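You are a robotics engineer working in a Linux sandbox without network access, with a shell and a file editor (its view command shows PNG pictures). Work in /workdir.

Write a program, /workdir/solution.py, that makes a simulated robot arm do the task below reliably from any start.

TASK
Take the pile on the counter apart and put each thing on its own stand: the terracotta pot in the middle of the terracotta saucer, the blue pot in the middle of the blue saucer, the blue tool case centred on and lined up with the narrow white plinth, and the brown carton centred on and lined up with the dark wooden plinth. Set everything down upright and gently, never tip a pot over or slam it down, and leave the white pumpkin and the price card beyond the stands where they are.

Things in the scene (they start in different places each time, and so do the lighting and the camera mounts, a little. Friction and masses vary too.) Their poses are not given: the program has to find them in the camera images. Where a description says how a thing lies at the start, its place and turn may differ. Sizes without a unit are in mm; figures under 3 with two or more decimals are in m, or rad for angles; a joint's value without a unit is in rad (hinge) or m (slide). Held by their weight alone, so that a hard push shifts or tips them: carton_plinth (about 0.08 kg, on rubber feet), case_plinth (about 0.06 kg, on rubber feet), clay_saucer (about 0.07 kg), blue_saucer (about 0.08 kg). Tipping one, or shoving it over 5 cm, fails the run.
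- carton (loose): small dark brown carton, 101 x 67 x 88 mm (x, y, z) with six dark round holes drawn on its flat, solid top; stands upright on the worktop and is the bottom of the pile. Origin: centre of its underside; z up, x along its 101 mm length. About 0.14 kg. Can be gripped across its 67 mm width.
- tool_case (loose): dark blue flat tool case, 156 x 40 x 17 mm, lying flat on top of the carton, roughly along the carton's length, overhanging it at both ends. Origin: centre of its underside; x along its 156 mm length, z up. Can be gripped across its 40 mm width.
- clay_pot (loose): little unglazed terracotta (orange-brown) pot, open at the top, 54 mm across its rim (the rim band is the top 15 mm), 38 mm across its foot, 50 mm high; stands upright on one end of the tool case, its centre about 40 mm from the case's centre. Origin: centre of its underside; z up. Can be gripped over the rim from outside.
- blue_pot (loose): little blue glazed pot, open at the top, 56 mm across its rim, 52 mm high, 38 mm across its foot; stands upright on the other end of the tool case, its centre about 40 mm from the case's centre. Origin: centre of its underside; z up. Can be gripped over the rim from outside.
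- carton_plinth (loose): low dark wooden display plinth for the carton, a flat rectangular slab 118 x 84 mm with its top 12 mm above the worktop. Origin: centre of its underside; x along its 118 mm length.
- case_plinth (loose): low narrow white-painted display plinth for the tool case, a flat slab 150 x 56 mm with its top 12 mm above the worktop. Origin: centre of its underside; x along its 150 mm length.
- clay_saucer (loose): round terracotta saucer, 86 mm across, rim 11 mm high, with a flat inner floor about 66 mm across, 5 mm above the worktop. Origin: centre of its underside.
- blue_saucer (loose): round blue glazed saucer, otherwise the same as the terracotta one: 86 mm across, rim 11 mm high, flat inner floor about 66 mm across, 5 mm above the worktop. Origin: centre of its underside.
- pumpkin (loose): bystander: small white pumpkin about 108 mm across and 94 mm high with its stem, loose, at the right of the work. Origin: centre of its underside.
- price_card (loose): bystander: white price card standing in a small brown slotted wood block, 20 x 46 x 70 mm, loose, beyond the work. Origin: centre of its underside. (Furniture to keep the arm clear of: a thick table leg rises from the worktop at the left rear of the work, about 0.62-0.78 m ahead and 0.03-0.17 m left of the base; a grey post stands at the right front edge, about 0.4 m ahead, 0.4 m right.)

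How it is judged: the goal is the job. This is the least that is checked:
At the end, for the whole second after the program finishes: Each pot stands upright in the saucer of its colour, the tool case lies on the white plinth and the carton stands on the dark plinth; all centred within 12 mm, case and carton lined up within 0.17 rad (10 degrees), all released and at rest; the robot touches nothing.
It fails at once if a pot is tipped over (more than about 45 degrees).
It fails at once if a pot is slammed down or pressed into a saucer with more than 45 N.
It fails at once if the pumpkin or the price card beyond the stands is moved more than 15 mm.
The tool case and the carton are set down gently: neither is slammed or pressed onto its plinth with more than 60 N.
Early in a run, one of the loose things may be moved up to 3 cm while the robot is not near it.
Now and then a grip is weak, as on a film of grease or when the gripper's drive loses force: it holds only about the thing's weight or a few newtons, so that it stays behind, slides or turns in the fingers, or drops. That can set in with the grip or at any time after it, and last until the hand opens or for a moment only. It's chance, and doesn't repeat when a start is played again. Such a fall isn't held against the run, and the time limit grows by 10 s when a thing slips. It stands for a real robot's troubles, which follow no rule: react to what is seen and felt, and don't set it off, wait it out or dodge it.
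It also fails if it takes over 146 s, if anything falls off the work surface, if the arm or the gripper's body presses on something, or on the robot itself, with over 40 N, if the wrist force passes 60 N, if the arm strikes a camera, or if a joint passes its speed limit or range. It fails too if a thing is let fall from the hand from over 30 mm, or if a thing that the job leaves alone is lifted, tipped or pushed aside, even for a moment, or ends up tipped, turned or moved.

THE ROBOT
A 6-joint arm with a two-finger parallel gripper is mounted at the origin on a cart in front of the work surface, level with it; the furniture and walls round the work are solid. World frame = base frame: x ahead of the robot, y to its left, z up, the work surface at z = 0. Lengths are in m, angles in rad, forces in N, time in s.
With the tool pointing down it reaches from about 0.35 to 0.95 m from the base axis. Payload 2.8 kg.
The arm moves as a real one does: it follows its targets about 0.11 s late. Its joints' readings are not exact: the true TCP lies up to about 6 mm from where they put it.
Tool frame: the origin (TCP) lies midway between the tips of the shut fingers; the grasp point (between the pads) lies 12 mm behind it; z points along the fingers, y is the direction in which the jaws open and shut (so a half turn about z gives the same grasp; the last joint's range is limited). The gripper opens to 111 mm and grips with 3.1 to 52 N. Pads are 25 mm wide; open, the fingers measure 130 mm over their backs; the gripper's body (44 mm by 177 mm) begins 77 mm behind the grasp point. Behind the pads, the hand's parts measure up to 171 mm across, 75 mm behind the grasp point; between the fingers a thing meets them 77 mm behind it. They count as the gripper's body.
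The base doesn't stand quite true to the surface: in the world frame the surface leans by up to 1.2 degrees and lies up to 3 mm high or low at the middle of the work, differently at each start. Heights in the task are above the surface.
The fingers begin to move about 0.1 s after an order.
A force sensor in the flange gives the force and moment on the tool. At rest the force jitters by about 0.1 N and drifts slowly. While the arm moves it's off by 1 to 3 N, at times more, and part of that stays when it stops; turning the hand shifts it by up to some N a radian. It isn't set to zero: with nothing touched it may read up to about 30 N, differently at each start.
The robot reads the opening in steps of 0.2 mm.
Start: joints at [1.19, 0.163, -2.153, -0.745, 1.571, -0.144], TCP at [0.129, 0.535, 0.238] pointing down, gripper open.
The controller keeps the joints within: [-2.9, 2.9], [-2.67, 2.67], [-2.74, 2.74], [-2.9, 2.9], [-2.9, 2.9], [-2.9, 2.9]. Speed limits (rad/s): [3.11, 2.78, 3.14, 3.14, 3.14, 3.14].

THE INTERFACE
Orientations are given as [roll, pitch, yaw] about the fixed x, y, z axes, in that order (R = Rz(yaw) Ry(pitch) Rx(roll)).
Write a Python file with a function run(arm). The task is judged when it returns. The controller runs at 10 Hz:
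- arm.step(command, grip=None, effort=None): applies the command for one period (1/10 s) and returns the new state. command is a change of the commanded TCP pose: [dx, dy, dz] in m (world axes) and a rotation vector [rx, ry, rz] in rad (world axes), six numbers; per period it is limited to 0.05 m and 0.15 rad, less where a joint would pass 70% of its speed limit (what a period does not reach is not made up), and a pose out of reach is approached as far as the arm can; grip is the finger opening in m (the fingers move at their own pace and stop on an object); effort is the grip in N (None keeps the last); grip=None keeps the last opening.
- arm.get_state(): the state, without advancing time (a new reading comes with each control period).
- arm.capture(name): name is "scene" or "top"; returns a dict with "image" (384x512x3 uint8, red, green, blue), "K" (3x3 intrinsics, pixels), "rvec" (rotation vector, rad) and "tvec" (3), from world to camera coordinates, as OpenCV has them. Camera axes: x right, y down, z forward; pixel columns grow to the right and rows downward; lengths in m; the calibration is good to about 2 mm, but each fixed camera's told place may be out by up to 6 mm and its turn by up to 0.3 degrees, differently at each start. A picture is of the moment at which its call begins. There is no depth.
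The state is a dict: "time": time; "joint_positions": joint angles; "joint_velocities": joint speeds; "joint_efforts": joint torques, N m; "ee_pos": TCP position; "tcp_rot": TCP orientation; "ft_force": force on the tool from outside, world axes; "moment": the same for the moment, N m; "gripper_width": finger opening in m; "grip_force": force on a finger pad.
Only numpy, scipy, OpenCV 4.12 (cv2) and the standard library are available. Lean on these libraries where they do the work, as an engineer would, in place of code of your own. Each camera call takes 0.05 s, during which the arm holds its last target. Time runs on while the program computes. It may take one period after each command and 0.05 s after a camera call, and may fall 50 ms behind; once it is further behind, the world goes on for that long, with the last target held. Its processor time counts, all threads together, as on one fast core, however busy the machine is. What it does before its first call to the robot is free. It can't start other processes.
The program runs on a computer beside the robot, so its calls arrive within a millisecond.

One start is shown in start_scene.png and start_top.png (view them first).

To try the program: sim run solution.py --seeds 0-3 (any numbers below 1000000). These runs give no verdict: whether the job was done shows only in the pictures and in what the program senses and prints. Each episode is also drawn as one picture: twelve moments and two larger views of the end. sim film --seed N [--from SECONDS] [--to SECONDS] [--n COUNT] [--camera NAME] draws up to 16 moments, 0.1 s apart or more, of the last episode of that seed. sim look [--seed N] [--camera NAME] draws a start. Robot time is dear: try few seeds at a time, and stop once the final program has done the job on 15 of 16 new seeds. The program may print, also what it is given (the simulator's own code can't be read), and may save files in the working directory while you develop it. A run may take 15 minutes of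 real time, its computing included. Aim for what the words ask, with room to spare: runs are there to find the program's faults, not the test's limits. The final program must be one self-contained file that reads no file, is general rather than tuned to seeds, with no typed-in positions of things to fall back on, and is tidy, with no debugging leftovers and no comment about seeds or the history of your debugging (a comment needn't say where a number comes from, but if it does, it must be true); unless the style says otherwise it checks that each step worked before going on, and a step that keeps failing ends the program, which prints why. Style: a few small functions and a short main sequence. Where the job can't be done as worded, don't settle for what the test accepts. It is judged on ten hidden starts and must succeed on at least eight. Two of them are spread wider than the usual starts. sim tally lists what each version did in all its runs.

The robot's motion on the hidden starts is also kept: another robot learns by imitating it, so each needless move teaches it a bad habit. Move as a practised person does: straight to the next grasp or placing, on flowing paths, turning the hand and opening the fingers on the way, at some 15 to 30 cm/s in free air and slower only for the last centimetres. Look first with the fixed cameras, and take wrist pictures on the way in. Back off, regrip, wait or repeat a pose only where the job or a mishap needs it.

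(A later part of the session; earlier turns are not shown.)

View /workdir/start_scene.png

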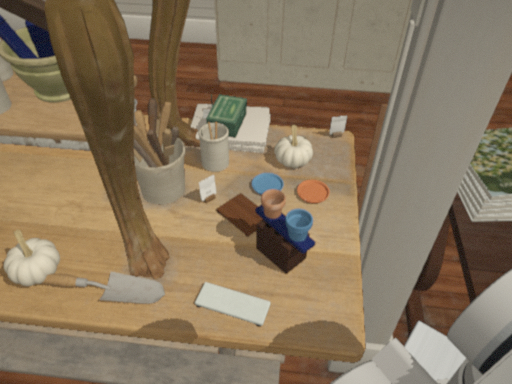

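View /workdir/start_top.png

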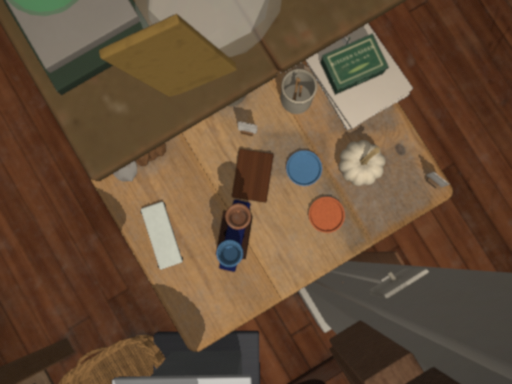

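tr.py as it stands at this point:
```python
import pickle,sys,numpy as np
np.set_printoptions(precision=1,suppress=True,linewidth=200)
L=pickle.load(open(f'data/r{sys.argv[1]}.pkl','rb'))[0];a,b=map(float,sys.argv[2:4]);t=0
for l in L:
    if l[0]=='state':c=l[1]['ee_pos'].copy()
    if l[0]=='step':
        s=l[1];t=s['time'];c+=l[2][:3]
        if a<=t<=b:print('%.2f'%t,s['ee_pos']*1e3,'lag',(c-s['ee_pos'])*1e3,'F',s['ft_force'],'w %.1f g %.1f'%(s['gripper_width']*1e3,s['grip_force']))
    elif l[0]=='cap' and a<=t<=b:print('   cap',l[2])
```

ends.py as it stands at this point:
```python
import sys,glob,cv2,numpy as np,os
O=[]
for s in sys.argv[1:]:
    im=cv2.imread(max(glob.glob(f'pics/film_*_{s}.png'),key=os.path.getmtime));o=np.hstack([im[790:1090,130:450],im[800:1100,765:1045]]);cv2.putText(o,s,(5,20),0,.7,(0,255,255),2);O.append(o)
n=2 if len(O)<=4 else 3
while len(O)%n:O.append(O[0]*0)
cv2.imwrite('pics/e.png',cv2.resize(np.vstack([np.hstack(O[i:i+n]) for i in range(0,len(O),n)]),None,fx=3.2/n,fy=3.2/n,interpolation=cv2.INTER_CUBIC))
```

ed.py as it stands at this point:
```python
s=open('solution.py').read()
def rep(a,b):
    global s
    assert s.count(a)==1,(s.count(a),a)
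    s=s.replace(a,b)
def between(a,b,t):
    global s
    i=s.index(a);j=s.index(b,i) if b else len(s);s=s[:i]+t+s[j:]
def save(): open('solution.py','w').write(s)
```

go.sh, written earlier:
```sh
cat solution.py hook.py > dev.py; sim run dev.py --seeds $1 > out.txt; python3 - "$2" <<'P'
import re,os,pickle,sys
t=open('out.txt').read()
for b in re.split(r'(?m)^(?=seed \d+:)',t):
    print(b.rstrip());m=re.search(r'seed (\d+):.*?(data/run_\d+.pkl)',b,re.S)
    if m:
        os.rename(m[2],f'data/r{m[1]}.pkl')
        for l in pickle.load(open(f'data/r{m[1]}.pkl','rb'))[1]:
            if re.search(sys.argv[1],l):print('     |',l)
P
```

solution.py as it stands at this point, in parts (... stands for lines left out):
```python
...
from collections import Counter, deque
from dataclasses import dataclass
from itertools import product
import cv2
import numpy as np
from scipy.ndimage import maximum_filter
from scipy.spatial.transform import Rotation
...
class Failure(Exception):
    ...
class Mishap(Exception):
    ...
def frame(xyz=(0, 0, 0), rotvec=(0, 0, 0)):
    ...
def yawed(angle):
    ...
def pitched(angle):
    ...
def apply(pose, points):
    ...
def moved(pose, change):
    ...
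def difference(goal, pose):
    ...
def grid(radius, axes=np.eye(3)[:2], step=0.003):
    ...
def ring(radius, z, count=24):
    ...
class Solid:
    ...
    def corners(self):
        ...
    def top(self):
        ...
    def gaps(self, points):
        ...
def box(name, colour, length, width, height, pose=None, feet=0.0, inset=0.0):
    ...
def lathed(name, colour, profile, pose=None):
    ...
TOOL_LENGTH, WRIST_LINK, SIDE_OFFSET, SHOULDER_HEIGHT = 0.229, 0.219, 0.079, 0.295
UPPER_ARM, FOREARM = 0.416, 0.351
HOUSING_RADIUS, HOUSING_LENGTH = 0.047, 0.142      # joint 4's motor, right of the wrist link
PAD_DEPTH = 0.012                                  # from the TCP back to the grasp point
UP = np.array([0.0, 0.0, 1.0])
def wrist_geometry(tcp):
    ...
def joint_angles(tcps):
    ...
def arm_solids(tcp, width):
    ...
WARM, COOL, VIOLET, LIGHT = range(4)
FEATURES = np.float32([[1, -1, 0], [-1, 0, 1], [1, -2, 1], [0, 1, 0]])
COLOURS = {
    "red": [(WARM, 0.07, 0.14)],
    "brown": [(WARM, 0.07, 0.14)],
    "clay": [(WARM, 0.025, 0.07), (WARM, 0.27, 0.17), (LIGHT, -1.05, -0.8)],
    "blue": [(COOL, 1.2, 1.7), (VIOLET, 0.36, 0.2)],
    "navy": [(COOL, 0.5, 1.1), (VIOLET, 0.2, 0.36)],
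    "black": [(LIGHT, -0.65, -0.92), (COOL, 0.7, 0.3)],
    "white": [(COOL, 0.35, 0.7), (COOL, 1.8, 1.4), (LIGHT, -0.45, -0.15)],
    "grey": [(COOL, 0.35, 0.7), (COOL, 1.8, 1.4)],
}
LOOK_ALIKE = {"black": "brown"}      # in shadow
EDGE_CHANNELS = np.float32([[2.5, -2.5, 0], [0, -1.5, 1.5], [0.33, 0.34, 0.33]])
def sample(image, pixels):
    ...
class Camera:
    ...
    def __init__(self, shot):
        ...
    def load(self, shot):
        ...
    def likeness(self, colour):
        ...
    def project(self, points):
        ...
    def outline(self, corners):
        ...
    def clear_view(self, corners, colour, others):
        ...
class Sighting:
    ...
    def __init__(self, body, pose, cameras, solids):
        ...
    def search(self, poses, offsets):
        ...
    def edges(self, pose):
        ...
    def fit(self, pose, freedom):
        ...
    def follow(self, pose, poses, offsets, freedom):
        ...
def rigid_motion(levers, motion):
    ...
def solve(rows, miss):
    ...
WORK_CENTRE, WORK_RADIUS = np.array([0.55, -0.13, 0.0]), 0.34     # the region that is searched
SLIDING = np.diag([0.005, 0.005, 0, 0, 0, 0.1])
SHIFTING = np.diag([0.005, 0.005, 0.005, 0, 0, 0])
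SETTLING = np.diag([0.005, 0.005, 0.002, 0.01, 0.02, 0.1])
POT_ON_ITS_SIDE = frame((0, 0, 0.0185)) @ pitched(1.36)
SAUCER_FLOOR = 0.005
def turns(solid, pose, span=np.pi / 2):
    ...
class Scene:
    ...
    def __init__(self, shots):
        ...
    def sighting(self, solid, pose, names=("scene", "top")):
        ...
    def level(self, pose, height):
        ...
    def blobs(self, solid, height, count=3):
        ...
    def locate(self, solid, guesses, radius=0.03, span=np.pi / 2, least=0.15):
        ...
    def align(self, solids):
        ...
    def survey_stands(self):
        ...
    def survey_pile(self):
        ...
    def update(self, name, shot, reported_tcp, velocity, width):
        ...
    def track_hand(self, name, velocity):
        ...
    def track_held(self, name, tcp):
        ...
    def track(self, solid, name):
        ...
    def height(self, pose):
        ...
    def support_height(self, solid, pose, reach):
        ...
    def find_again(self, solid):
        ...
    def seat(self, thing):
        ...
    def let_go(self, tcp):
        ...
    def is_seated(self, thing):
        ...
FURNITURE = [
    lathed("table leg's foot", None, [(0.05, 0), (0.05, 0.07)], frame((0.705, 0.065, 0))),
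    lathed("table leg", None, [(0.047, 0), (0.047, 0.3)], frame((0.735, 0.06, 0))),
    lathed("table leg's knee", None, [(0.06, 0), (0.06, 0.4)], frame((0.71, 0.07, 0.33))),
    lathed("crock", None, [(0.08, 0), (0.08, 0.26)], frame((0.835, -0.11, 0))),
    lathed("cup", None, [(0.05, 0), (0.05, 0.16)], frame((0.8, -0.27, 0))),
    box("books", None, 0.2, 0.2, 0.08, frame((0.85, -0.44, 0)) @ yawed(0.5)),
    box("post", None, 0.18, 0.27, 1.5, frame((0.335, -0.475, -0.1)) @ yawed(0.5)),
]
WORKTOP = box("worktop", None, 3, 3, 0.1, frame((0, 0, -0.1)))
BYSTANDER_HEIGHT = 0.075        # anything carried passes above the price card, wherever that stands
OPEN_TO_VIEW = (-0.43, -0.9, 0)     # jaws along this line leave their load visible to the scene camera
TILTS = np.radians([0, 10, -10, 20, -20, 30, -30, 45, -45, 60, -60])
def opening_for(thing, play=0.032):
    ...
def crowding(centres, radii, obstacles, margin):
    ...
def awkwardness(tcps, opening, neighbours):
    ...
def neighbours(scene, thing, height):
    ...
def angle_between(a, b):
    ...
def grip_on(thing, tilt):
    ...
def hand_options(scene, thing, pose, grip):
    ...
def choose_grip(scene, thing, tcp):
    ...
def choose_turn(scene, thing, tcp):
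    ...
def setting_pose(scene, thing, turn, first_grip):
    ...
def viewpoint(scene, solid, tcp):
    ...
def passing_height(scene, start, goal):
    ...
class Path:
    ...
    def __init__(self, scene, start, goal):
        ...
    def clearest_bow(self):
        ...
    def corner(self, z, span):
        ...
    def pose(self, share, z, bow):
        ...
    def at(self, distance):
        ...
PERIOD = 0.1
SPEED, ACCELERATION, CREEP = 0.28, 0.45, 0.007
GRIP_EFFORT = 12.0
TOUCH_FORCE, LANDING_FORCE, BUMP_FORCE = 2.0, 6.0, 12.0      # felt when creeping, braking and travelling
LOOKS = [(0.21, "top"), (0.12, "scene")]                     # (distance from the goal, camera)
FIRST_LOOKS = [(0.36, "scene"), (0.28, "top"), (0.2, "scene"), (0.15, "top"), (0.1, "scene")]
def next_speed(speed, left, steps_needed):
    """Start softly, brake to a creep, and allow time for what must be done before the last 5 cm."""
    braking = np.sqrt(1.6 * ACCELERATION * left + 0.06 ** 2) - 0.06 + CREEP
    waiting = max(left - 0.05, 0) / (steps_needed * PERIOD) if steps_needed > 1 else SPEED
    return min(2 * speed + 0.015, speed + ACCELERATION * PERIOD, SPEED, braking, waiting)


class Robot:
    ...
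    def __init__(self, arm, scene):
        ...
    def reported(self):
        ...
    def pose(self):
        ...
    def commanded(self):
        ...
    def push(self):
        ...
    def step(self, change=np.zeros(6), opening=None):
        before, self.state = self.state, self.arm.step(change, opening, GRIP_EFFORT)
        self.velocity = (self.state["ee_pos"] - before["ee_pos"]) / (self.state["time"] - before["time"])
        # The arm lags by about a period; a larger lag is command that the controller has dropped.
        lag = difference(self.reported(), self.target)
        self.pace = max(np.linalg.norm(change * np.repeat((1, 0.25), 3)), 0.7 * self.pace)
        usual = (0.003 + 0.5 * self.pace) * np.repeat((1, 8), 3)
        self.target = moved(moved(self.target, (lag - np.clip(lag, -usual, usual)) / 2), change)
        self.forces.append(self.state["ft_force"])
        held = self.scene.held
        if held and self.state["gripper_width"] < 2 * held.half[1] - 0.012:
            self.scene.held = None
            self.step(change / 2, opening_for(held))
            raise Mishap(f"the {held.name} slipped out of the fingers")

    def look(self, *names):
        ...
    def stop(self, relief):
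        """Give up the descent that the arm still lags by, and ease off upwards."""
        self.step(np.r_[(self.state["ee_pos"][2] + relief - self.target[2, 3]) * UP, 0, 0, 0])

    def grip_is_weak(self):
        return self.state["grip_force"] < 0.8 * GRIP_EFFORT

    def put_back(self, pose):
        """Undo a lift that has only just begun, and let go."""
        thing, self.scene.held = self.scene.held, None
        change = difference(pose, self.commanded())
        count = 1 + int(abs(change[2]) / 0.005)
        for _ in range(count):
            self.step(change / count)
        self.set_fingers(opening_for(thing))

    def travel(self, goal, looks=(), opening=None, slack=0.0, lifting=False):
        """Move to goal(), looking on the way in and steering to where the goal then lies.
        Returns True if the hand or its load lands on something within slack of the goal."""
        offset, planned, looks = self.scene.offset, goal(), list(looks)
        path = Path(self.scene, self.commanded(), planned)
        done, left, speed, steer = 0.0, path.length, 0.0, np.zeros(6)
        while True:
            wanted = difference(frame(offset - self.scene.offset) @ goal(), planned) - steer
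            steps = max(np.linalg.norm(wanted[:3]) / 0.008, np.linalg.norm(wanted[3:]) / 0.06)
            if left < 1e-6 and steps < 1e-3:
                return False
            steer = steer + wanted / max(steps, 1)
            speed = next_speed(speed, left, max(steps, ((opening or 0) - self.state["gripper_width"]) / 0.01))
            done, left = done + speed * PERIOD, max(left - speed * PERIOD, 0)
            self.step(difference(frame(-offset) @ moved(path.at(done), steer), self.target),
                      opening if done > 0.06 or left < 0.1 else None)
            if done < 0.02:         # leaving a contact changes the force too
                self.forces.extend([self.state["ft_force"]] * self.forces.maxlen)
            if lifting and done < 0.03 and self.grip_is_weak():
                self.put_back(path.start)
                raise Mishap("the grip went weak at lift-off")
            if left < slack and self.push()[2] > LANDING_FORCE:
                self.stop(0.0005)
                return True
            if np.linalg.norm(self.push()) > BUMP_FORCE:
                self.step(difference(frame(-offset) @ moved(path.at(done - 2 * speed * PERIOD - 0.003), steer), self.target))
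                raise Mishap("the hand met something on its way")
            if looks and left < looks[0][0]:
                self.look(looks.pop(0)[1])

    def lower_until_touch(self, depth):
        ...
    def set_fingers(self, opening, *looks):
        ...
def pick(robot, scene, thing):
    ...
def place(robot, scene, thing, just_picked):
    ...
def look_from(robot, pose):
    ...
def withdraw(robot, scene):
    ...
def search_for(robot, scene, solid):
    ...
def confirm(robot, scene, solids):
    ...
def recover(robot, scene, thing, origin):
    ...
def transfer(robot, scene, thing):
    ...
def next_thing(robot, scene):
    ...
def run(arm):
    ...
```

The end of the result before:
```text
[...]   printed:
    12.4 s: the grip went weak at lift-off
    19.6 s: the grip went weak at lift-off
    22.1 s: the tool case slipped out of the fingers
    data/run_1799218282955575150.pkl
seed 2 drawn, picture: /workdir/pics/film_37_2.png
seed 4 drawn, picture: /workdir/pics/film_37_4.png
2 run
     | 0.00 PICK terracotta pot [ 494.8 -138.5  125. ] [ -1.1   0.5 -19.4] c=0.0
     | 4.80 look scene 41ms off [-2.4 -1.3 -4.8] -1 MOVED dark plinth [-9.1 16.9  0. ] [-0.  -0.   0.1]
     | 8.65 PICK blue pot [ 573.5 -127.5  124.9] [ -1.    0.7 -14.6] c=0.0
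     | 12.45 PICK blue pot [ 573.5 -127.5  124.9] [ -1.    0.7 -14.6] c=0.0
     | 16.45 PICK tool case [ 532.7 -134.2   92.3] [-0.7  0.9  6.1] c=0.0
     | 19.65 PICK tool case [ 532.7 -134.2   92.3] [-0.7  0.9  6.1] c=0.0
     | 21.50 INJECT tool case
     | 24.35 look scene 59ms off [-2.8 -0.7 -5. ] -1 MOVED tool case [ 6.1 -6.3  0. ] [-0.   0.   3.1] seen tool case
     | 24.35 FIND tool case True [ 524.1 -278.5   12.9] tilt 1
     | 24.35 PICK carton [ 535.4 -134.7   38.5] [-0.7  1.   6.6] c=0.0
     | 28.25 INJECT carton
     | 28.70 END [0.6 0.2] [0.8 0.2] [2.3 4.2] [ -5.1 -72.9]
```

```bash
cd /workdir; python3 tr.py 2 22 25; python3 tr.py 4 27.9 29; python3 tr.py 15 4.8 7.6; python3 tr.py 15 9.2 10.9; python3 tr.py 4 11.7 13.6; python3 ends.py 2 4
```

View /workdir/pics/e.png

```text
22.02 [ 432.4 -181.7  198.2] lag [-12.1  -3.9 -36.8] F [ -2.7  -7.9 -17.5] w 71.9 g 0.0
22.12 [ 424.4 -186.8  173.2] lag [ -7.1  -0.4 -39.2] F [ -3.3  -7.2 -18.5] w 71.9 g 0.0
   cap scene
22.27 [ 417.3 -187.6  134.7] lag [ -0.4   0.  -25.3] F [ -4.1  -7.2 -20.2] w 71.9 g 0.0
22.38 [ 419.3 -189.4  118.1] lag [ -2.3   1.8 -30.1] F [ -1.7  -7.2 -18.5] w 71.9 g 0.0
22.48 [ 418.9 -189.1   96.1] lag [ -2.    1.6 -26.4] F [ -3.   -5.9 -20.1] w 71.9 g 0.0
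22.57 [ 418.  -188.5   75.5] lag [ -1.1   1.  -21.1] F [ -2.1  -7.4 -20.4] w 71.9 g 0.0
22.68 [ 417.7 -188.3   59.3] lag [ -0.7   0.7 -17.2] F [ -2.7  -6.6 -20.6] w 71.9 g 0.0
22.77 [ 416.9 -187.7   46.3] lag [  0.    0.2 -13.9] F [ -3.6  -6.6 -19.7] w 71.9 g 0.0
22.88 [ 415.7 -186.9   35.9] lag [  1.3  -0.7 -10.7] F [ -3.4  -5.8 -20.3] w 71.9 g 0.0
22.98 [ 414.4 -186.    28.2] lag [ 2.5 -1.5 -7.8] F [ -3.4  -6.7 -20.8] w 71.9 g 0.0
23.07 [ 414.9 -186.    22.9] lag [ 2.  -1.5 -5.5] F [ -3.3  -6.2 -20.6] w 71.9 g 0.0
23.18 [ 415.9 -186.5   19.3] lag [ 1.1 -1.  -3.4] F [ -2.8  -6.  -20.3] w 71.9 g 0.0
23.27 [ 416.3 -186.8   17.3] lag [ 0.6 -0.8 -1.4] F [ -3.1  -6.1 -20.3] w 71.9 g 0.0
   cap scene
23.43 [ 416.9 -187.1   17.1] lag [ 0.  -0.4 -1.2] F [ -3.2  -6.3 -19.9] w 58.6 g 0.0
23.52 [ 417.2 -187.2   17.2] lag [-0.2 -0.3 -1.3] F [ -3.4  -6.4 -19.8] w 46.6 g 0.0
23.62 [ 417.3 -187.3   17.3] lag [-0.4 -0.2 -1.3] F [ -3.2  -6.1 -20.8] w 39.4 g 12.0
23.73 [ 417.4 -187.3   17.2] lag [-0.5 -0.2 -1.3] F [ -4.3  -5.8 -15.8] w 39.4 g 12.0
23.82 [ 417.4 -187.4   17.1] lag [-0.5 -0.1  0.3] F [ -3.4  -6.4 -19.6] w 39.4 g 12.0
23.93 [ 417.4 -187.4   17.3] lag [-0.5 -0.1  4.6] F [ -3.3  -6.8 -20.8] w 39.4 g 12.0
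   cap top
24.07 [ 417.5 -187.5   21.3] lag [-0.6 -0.1  9.6] F [ -2.8  -6.7 -22.2] w 39.4 g 12.0
24.18 [ 418.8 -188.4   29.7] lag [-1.9  0.8 14.7] F [ -4.2  -9.5 -20.1] w 35.7 g 0.0
24.27 [ 421.1 -189.9   43. ] lag [-4.2  2.3 -3.4] F [ -2.9  -7.2 -19.7] w 11.0 g 0.0
24.38 [ 421.8 -190.4   46.2] lag [ -4.9   2.8 -11.3] F [ -2.4  -6.8 -19.2] w 1.4 g 0.0
24.48 [ 419.3 -188.6   39.1] lag [-2.3  1.  -8.9] F [ -2.5  -7.  -18.7] w 0.4 g 0.0
24.57 [ 417.1 -187.1   30.7] lag [-0.1 -0.4 -5.3] F [ -2.5  -6.9 -20.4] w 0.4 g 0.0
27.90 [ 535.5 -132.1   86.3] lag [ 2.1  0.9 25.5] F [-16.9   3.5  -6.2] w 65.9 g 12.0
28.00 [ 535.4 -131.4  107.6] lag [ 4.6 14.7 26.3] F [-17.9   1.7  -6.8] w 65.9 g 12.0
   cap top
28.15 [ 540.2 -119.3  137.7] lag [ 3.8 27.8  7.1] F [-15.5   2.8  -6.1] w 65.9 g 12.0
28.25 [542.9 -98.9 144.9] lag [ 5.6 34.8  2. ] F [-16.7   2.8  -5.6] w 65.9 g 12.0
28.35 [547.5 -72.4 147.9] lag [ 5.1 34.1 -4. ] F [-16.2   1.   -5.6] w 65.9 g 12.0
   cap scene
28.50 [552.3 -41.6 147.6] lag [  3.6  24.1 -12.7] F [-16.4   3.2  -5.1] w 72.5 g 0.0
28.60 [555.  -25.5 140.6] lag [  2.9  20.1 -21.1] F [-15.8   4.8  -3.8] w 72.9 g 0.0
28.70 [558.6 -13.2 127.4] lag [ -0.2  11.1 -24.5] F [-16.5   3.7  -3.8] w 65.5 g 0.0
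4.85 [451.9 -11.8 132.8] lag [-0.7  0.3 -1.5] F [-4.8 -7.3 15. ] w 52.9 g 12.0
4.95 [451.8 -11.7 132.7] lag [-0.6  0.2 -0.1] F [-2.3 -6.8  7.3] w 52.9 g 3.0
5.05 [451.8 -11.7 132.7] lag [-0.6  0.2 -1.4] F [-2.6 -7.   7.3] w 52.9 g 1.8
5.15 [451.8 -11.7 132.7] lag [-0.6  0.2 -1.4] F [-2.8 -6.5  7.4] w 52.9 g 1.8
5.25 [451.8 -11.7 132.7] lag [-0.6  0.2 -1.4] F [-2.6 -6.7  7.3] w 60.4 g 0.0
5.35 [451.8 -11.7 132.7] lag [-0.6  0.2 -1.4] F [-2.5 -6.6  7.6] w 72.1 g 0.0
5.45 [451.8 -11.7 132.7] lag [-0.6  0.2 -1.4] F [-2.7 -6.5  7.5] w 83.1 g 0.0
   cap scene
5.60 [451.8 -11.7 132.7] lag [-0.8  0.9 -1.3] F [-2.7 -6.6  7.4] w 85.8 g 0.0
   cap top
5.75 [451.8 -11.7 132.7] lag [-0.4  0.3 -1.8] F [-2.6 -6.7  7.7] w 86.0 g 0.0
   cap scene
5.90 [451.6 -11.7 131.9] lag [-0.1  0.4 -1.1] F [-2.4 -6.7  7.2] w 86.0 g 0.0
6.00 [451.4 -11.6 131.5] lag [ 0.   0.3 -0.6] F [-2.7 -6.6  7.4] w 86.0 g 0.0
   cap scene
6.15 [451.4 -11.2 131.5] lag [ 0.1 -0.1 -0.6] F [-2.3 -6.6  7.7] w 72.7 g 0.0
6.25 [451.4 -10.9 131.5] lag [ 0.  -0.4 -0.6] F [-2.3 -6.6  7.8] w 60.6 g 0.0
6.35 [451.2 -10.7 131.1] lag [ 0.3 -0.6 -0.3] F [-2.7 -7.   8.8] w 52.3 g 12.0
6.45 [451.2 -10.7 131.2] lag [ 0.3 -0.6 -0.3] F [-2.9 -6.9  8.9] w 52.3 g 12.0
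6.55 [451.1 -10.7 131.1] lag [ 0.3 -0.6  1.1] F [-2.7 -7.2 13.2] w 52.3 g 11.9
6.65 [450.7 -10.7 130.9] lag [ 0.7 -0.7  5.3] F [-1.3 -7.2 25.3] w 52.3 g 11.7
6.75 [448.2 -10.2 131.2] lag [ 3.2 -1.1 12.9] F [-2.  -6.8  7.9] w 52.3 g 12.0
6.85 [445.   -9.6 135.4] lag [ 6.5 -1.7 20.6] F [-3.3 -6.   5.3] w 52.3 g 12.0
6.95 [444.7  -9.5 146.3] lag [ 6.7 -1.8 25.6] F [-3.4 -5.4  5.9] w 52.3 g 12.0
7.05 [446.1  -9.4 162. ] lag [ 9.9 -9.5 29.6] F [-4.1 -5.8  5.7] w 52.3 g 12.0
7.15 [453.1 -14.8 182.4] lag [ 20.2 -30.5  24.3] F [-3.7 -3.8  4.5] w 52.3 g 12.0
7.25 [471.  -35.7 202.6] lag [ 25.4 -36.6   9.3] F [-2.8 -6.4  8. ] w 52.3 g 12.0
7.35 [493.8 -61.8 213.2] lag [ 27.4 -31.   -0.7] F [-1.3 -6.4  7.4] w 52.3 g 12.0
7.45 [517.8 -83.3 213.6] lag [ 29.5 -23.   -1.1] F [-2.6 -6.3  7.7] w 52.3 g 12.0
7.55 [542.9 -97.5 210.6] lag [ 31.7 -15.3   1.9] F [-3.8 -6.5  8.2] w 52.3 g 12.0
9.25 [709.6 -56.   34.9] lag [ 0.3 -0.8 -1.4] F [-2.3 -4.7  6.9] w 52.1 g 12.0
9.35 [709.9 -56.   34.3] lag [ 0.  -0.8 -1.4] F [-1.9 -5.   6.4] w 52.1 g 12.0
9.45 [710.2 -56.1  34.1] lag [-0.3 -0.7 -2. ] F [-2.5 -4.8  6.7] w 52.1 g 12.0
9.55 [710.3 -56.1  33.5] lag [-0.4 -0.7 -2. ] F [-2.1 -5.1  6.4] w 52.1 g 12.0
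9.65 [710.3 -56.1  32.5] lag [-0.3 -0.7 -1.8] F [-2.3 -4.6  7.2] w 51.9 g 12.0
9.75 [710.2 -56.1  31.7] lag [-0.3 -0.7 -1.6] F [-2.3 -5.1  7.5] w 51.7 g 12.0
9.85 [710.3 -56.1  31. ] lag [-0.4 -0.7 -1.6] F [-1.7 -4.3  8.1] w 51.7 g 12.0
9.95 [710.3 -56.1  30.3] lag [-0.4 -0.7 -1.6] F [-1.9 -4.5  8.3] w 51.7 g 12.0
10.05 [710.2 -56.1  29.5] lag [-0.3 -0.7 -1.6] F [-1.6 -4.5  8.8] w 51.7 g 12.0
10.15 [710.2 -56.1  28.8] lag [-0.3 -0.7 -1.5] F [-2.5 -4.9  9. ] w 51.7 g 12.0
10.25 [710.2 -56.1  28. ] lag [-0.2 -0.7 -1.4] F [-2.3 -4.8  9.3] w 51.5 g 12.0
10.35 [710.1 -56.1  27.3] lag [-0.2 -0.7 -1.4] F [-2.2 -4.7  8.5] w 51.5 g 12.0
10.45 [710.1 -56.1  26.6] lag [-0.2 -0.7 -1.4] F [-2.2 -4.9  8.7] w 51.5 g 12.0
10.55 [710.1 -56.1  25.8] lag [-0.2 -0.7 -1.4] F [-2.5 -4.4  9. ] w 51.5 g 12.0
10.65 [710.2 -56.1  25.3] lag [-0.3 -0.7 -0.8] F [-2.9 -4.5 11. ] w 51.5 g 12.0
10.75 [710.1 -56.1  25. ] lag [-0.2 -0.7 -0.6] F [-2.  -4.9  7.1] w 59.2 g 0.0
10.85 [710.1 -56.1  25. ] lag [-0.2 -0.7 -0.5] F [-2.  -5.   7.5] w 71.0 g 0.0
   cap scene
11.75 [ 576.3 -125.8  130.7] lag [-0.4 -0.4  0.2] F [-15.4   4.3  -5. ] w 54.3 g 9.9
11.85 [ 576.3 -125.8  130.7] lag [-0.4 -0.4  4.7] F [-15.3   4.4  -4.8] w 54.3 g 9.6
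11.95 [ 575.1 -125.4  130.4] lag [ 0.7 -0.8  1.9] F [-15.4   4.2  -5.6] w 54.3 g 9.6
12.05 [ 575.1 -125.4  130.7] lag [ 0.7 -0.8 -1.3] F [-15.2   4.1  -4.8] w 54.3 g 9.6
12.15 [ 575.1 -125.4  130.7] lag [ 0.7 -0.8 -1.3] F [-15.2   4.1  -5.1] w 54.3 g 9.6
12.25 [ 575.7 -125.7  131.3] lag [ 0.2 -0.4 -1.9] F [-14.8   4.8  -5.3] w 61.9 g 0.0
12.35 [ 576.1 -125.9  131.7] lag [-0.3 -0.3 -2.3] F [-14.9   4.3  -4.7] w 73.7 g 0.0
12.45 [ 576.2 -125.9  131.4] lag [-0.3 -0.3 -2. ] F [-15.2   4.1  -5.1] w 84.9 g 0.0
   cap scene
12.60 [ 575.9 -125.8  130.3] lag [ 0.  -0.2 -0.3] F [-15.3   4.4  -5.1] w 87.8 g 0.0
   cap top
12.75 [ 575.9 -125.9  130.3] lag [ 0.2 -0.4 -0.5] F [-15.4   4.3  -4.6] w 88.0 g 0.0
   cap scene
12.90 [ 575.9 -125.8  130.2] lag [ 0.2 -0.4 -0.3] F [-15.2   4.3  -4.8] w 88.0 g 0.0
13.00 [ 575.9 -125.9  130.3] lag [ 0.2 -0.4 -0.3] F [-15.3   4.2  -4.7] w 88.0 g 0.0
   cap scene
13.15 [ 575.9 -125.9  130.3] lag [ 0.2 -0.4 -0.3] F [-15.3   4.2  -4.9] w 74.7 g 0.0
13.25 [ 575.9 -125.8  130.3] lag [ 0.2 -0.4 -0.3] F [-15.2   4.4  -4.7] w 62.5 g 0.0
13.35 [ 575.9 -125.8  130.3] lag [ 0.2 -0.4 -0.3] F [-15.3   4.3  -4.7] w 54.3 g 12.0
13.45 [ 575.9 -125.9  130.3] lag [ 0.2 -0.4 -0.3] F [-15.1   4.3  -4.6] w 54.3 g 12.0
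13.55 [ 575.9 -125.8  130.3] lag [ 0.2 -0.4  1.2] F [-15.2   4.3  -4.8] w 54.3 g 12.0
```

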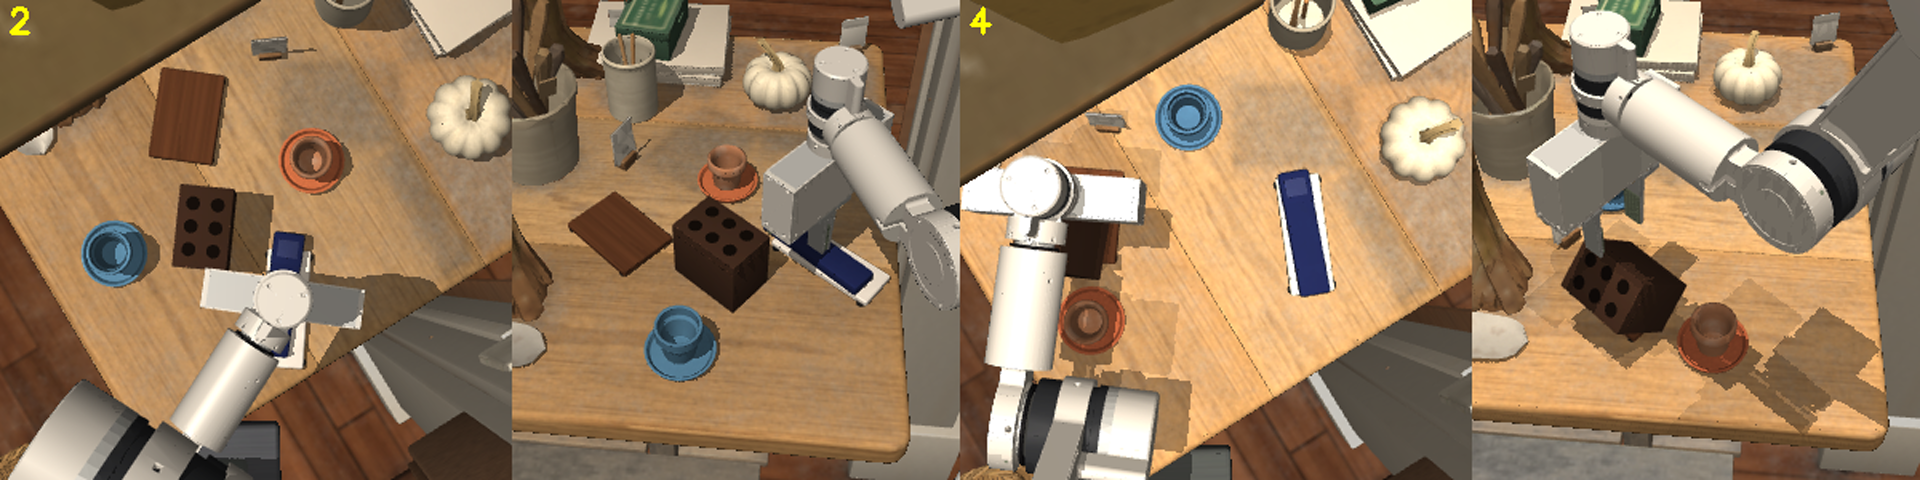

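```bash
cd /workdir; python3 - <<'E'
from ed import *
between('''        held = self.scene.held
''','    def look','''        self.check_load(change)

    def check_load(self, change):
        """If the load has left the fingers, open them and brake, without going any lower."""
        held, width = self.scene.held, self.state["gripper_width"]
        if held and (width < 2 * held.half[1] - 0.008 or self.state["grip_force"] < 0.05):
            self.scene.held = None
            brake = change / 2
            brake[2] = max(brake[2], self.state["ee_pos"][2] - self.target[2, 3])
            self.step(brake, opening_for(held))
            raise Mishap(f"the {held.name} slipped out of the fingers")

''')
between('    def put_back','    def travel','''    def put_back(self, pose):
        """Undo a lift that has only just begun, and let go."""
        self.step(difference(pose, self.commanded()))
        thing, self.scene.held = self.scene.held, None
        self.set_fingers(opening_for(thing))

''')
rep('lifting and done < 0.03','lifting and done < 0.01')
rep('0.8 * GRIP_EFFORT','0.88 * GRIP_EFFORT')
rep('2 * speed + 0.015','1.4 * speed + 0.012')
rep('''        offset, planned, looks = self.scene.offset, goal(), list(looks)
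        path = Path(self.scene, self.commanded(), planned)
''','''        offset, planned = self.scene.offset, goal()
        path = Path(self.scene, self.commanded(), planned)
        looks = [look for look in looks if look[0] < path.length + 0.1]
''')
save()
import pickle,glob
for f in glob.glob('data/r*.pkl')+glob.glob('old/*.pkl'):
    S=[l for l in pickle.load(open(f,'rb'))[0] if l[0]=='step'];g=[l[1]['grip_force'] for l in S]
    e=[(round(S[i][1]['time'],1),round(g[i],1)) for i in range(5,len(g)) if min(g[i-4:i])>11 and 0<g[i]<10.6]
    if e:print(f,e)
E
cat > inj.py <<'E'

# development fault injection: open the fingers once per named thing, part way through the carry
_DROP=DROPS; _n=[0]; _as=_Arm.step
def _istep(s,c,g=None,e=None):
    h=_SC and _SC[0].held
    _n[0]=_n[0]+1 if h else 0
    if h and _DROP.get(h.name)==_n[0]: g=2*h.half[1]+.006; _say('INJECT',h.name); del _DROP[h.name]
    return _as(s,c,g,e)
_Arm.step=_istep
E
bash go.sh 2,7 'INJ|PICK|MOVED|SLID|LOST|FIND|END' "{'tool case':7,'carton':10}"; bash go.sh 8,13 'INJ|PICK|PLACE|MOVED|SLID|LOST|FIND|END' "{'terracotta pot':11,'blue pot':15}"; python3 ends.py 2 7 8 13
```

View /workdir/pics/e.png

```text
data/r2.pkl [(24.2, 0.0)]
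old/r1.pkl [(19.1, 2.4)]

seed 2: stopped at 24.39 s: the force at the wrist passed 60 N (24.39 s, 0.78 s of it while the program computed)
  peaks (forces smoothed over 0.04 s; joint_speed as a share of its limit): {'wrist_N': 81.49, 'joint_speed': 0.42}
  printed:
    5.8 s: the grip went weak at lift-off
    20.1 s: the tool case slipped out of the fingers
    data/run_1799218364861131209.pkl
     | 0.00 PICK terracotta pot [468.7 -90.5 125.1] [  1.    0.6 -22.8] c=0.0
     | 2.90 look top 43ms off [ 1.1  0.8 -1.2] 0 MOVED terracotta saucer [ 9.2 27.6  0. ] [0. 0. 0.]
     | 5.75 look scene 22ms off [ 0.6  1.5 -2. ] -2 MOVED terracotta pot [1.3 4.9 0. ] [0. 0. 0.] seen terracotta pot
     | 5.75 PICK terracotta pot [470.  -85.5 125.1] [  1.    0.6 -22.8] c=0.0
     | 9.95 PICK blue pot [547.8 -94.3 126. ] [  1.1   0.4 -13.4] c=0.0
     | 16.55 PICK tool case [508.5 -93.9  93. ] [ 1.2  0.2 -4. ] c=0.0
     | 19.75 INJECT tool case
     | 22.20 look scene 35ms off [ 1.2  0.7 -3. ] 4 MOVED tool case [-6.9 -0.9  0. ] [0.  0.  0.8] seen tool case
     | 22.20 FIND tool case True [ 444.9 -142.    -1.2] tilt 1
     | 22.20 PICK tool case [ 444.9 -142.1    3.8] [ 1.2  0.2 -4.9] c=0.0
     | 24.32 END [0.9 0.3] [1.1 0.5] [37.1 53.3] [-140.9  -47.6]
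seed 7: ran (26.71 s, 1.16 s of it while the program computed)
  peaks (forces smoothed over 0.04 s; joint_speed as a share of its limit): {'wrist_N': 15.84, 'joint_speed': 0.43}
  printed:
    18.7 s: the tool case slipped out of the fingers
    Stopped: cannot find the tool case in a pose in which it can be handled.
    data/run_1799218356857534252.pkl
seed 2 drawn, picture: /workdir/pics/film_39_2.png
seed 7 drawn, picture: /workdir/pics/film_39_7.png
2 run
     | 0.00 PICK terracotta pot [532.9 -98.1 125. ] [  1.6   0.  -17.7] c=0.0
     | 2.99 look top 43ms off [-0.9 -1.2 -1. ] 2 MOVED blue saucer [23.2  8.1  0. ] [0. 0. 0.]
     | 8.74 PICK blue pot [458.6 -68.7 126.2] [ 1.6 -0.5 -2. ] c=0.0
     | 15.04 PICK tool case [495.7 -83.6  93.1] [  1.6  -0.2 -20. ] c=0.0
     | 18.34 INJECT tool case
     | 20.69 FIND tool case False [570.  -74.5   1. ] tilt 2
     | 24.91 FIND tool case False [570.  -74.5   1. ] tilt 2
     | 24.91 END [0.2 0.6] [ 1.1 -0. ] [-92.8  -6.4] [ 36.5 187.3]

seed 8: ran (55.13 s, 2.42 s of it while the program computed)
  peaks (forces smoothed over 0.04 s; joint_speed as a share of its limit): {'wrist_N': 22.28, 'joint_speed': 0.49}
  printed:
    7.2 s: the terracotta pot slipped out of the fingers
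    23.3 s: the grip went weak at lift-off
    33.5 s: the blue pot slipped out of the fingers
    40.6 s: no firm grip on the blue pot
    45.2 s: no firm grip on the blue pot
    Stopped: cannot find the blue pot in a pose in which it can be handled.
    data/run_1799218471276112659.pkl
     | 0.00 PICK terracotta pot [ 575.9 -283.   127.9] [-0.7 10.4  7. ] c=0.0 TILT
     | 3.34 look scene 51ms off [-0.1  0.1 -0.2] 0 MOVED dark plinth [16.4  5.2  0. ] [-0.   0.   0.2]
     | 5.94 PLACE terracotta pot [ 402.7 -226.2   29.2] [-0.7 10.3 -0.9] c=0.0 TILT
     | 6.94 INJECT terracotta pot
     | 9.04 look top 27ms off [ 2.6 -3.1 -1.8] 2 LOST terracotta saucer
     | 9.04 FIND terracotta pot True [ 526.5 -165.4   22.2] tilt 78
     | 9.95 PICK terracotta pot [ 504.5 -145.6   19.9] [  0.5 -32.8 -42.2] c=0.0 TILT
     | 13.40 PLACE terracotta pot [ 401.2 -232.6   34.7] [-0.1 45.8 59.2] c=0.0 TILT
     | 16.10 look top 27ms off [ 2.9 -3.2 -1.8] 0 SLID terracotta pot [16.5 -5.7 24. ] [ 0. -0. -0.] MOVED terracotta saucer [5.7 0.6 0. ] [0. 0. 0.]
     | 16.45 look scene 28ms off [ 3.  -3.2 -1.8] 0 MOVED terracotta saucer [-3.7  1.9  0. ] [0. 0. 0.]
     | 19.10 PICK blue pot [ 498.4 -287.6  127.1] [ -0.8   0.1 -12. ] c=0.0
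     | 20.75 look top 30ms off [ 3.1 -2.9 -1.8] -0 MOVED terracotta pot [9. 1. 0.] [0. 0. 0.] seen terracotta pot
     | 22.70 PLACE blue pot [ 496.2 -155.9   24.8] [ -0.8   0.1 -12.4] c=0.0
     | 23.30 PICK terracotta pot [ 415.1 -221.6   25.9] [-0.7  0.3 -0.7] c=0.0
     | 26.10 PLACE terracotta pot [ 407.5 -223.8   25.9] [-0.7  0.3 -0.7] c=0.0
     | 27.55 look scene 26ms off [ 2.4 -3.4 -3.2] 3 SLID terracotta pot [ 0.  -0.  -6.3] [-0. -0. -0.]
     | 28.90 PICK blue pot [ 498.4 -287.6  127.1] [ -0.8   0.1 -12. ] c=0.0
     | 31.70 PLACE blue pot [ 496.1 -155.8   25.2] [ -0.8   0.1 -12.4] c=0.0
     | 33.20 INJECT blue pot
     | 35.80 look scene 31ms off [ 2.4 -3.2 -3.3] 4 MOVED blue pot [1.6 6.9 0. ] [0. 0. 0.] seen blue pot
     | 35.80 FIND blue pot True [ 482.1 -132.1   17.5] tilt 79
     | 35.80 PICK blue pot [ 502.2 -158.1   13.5] [ -0.9  18.6 -52.4] c=0.0 TILT
     | 40.59 look scene 39ms off [ 2.7 -3.1 -3.3] 5 MOVED blue saucer [-13.6  -4.3   0. ] [0. 0. 0.]
     | 42.04 look scene 39ms off [ 2.8 -3.1 -3.5] 5 MOVED blue pot [-9.5 -1.6  0. ] [0. 0. 0.] seen blue pot
     | 42.04 PICK blue pot [ 492.7 -159.6   13.5] [ -0.9  18.6 -52.4] c=0.0 TILT
     | 45.24 look scene 38ms off [ 2.3 -2.8 -3.3] 5 MOVED blue saucer [-22.2  -3.5   0. ] [0. 0. 0.]
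     | 46.69 look top 26ms off [ 1.5 -2.1 -2.4] 5 MOVED terracotta saucer [ 4.3 -2.   0. ] [0. 0. 0.]
     | 49.19 FIND blue pot False [ 492.6 -159.7   -0.4] tilt 1
     | 53.21 FIND blue pot False [ 492.6 -159.7   -0.4] tilt 1
     | 53.21 END [-3.1  3.7] [32.9  2.7] [-114.6 -123.3] [ -43.6 -283.3]
seed 13: ran (22.88 s, 0.98 s of it while the program computed)
  peaks (forces smoothed over 0.04 s; joint_speed as a share of its limit): {'wrist_N': 24.53, 'joint_speed': 0.35}
  printed:
    6.3 s: the grip went weak at lift-off
    9.8 s: the terracotta pot slipped out of the fingers
    14.9 s: the hand met something on its way
    17.2 s: the hand met something on its way
    20.0 s: the hand met something on its way
    Stopped: the terracotta pot is not on its stand after five tries.
    data/run_1799218420823694079.pkl
seed 8 drawn, picture: /workdir/pics/film_41_8.png
seed 13 drawn, picture: /workdir/pics/film_41_13.png
2 run
     | 0.00 PICK terracotta pot [ 602.8 -190.8  126.4] [  0.2 -10.1 -21.3] c=0.0 TILT
     | 3.74 look scene 26ms off [ 0.7 -0.6 -2.1] -0 MOVED blue saucer [ 14.6 -20.6   0. ] [0. 0. 0.]
     | 5.74 PLACE terracotta pot [ 573.7 -309.2   27.5] [  0.2 -10.  -30.9] c=0.0 TILT
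     | 6.34 look scene 23ms off [ 0.5 -0.8 -2.2] -1 MOVED terracotta pot [2.  7.4 0. ] [0. 0. 0.] seen terracotta pot
     | 6.34 PICK terracotta pot [ 604.8 -183.5  126.4] [  0.2 -10.1 -21.3] c=0.0 TILT
     | 8.44 PLACE terracotta pot [ 573.7 -309.2   27.2] [  0.2 -10.  -30.9] c=0.0 TILT
     | 9.44 INJECT terracotta pot
     | 11.79 FIND terracotta pot True [ 528.  -266.    18.3] tilt 78
     | 11.79 PICK terracotta pot [ 523.7 -239.6   17.8] [  0.4 -48.2 -80.9] c=0.0 TILT
     | 14.92 look scene 47ms off [ 0.5 -1.2 -2.3] -1 LOST blue pot MOVED carton [4.1 0.9 0. ] [-0.  -0.   0.6]
     | 15.87 look scene 51ms off [ 0.5 -1.3 -2.2] -1 MOVED carton [ 4.5 -0.8  0. ] [ 0.  -0.   1.3]
     | 15.87 PICK terracotta pot [ 523.7 -239.6   17.8] [  0.4 -48.2 -80.9] c=0.0 TILT
     | 18.57 PICK terracotta pot [ 523.7 -239.6   17.8] [  0.4 -48.2 -80.9] c=0.0 TILT
     | 21.48 look scene 48ms off [ 0.3 -1.4 -2.2] -0 MOVED carton [4.8 2.2 0. ] [ 0.   0.  -0.1]
     | 21.48 END [-44.2  41.4] [ 213.8 -211.6] [  97.2 -128.2] [234.2  71.1]
```

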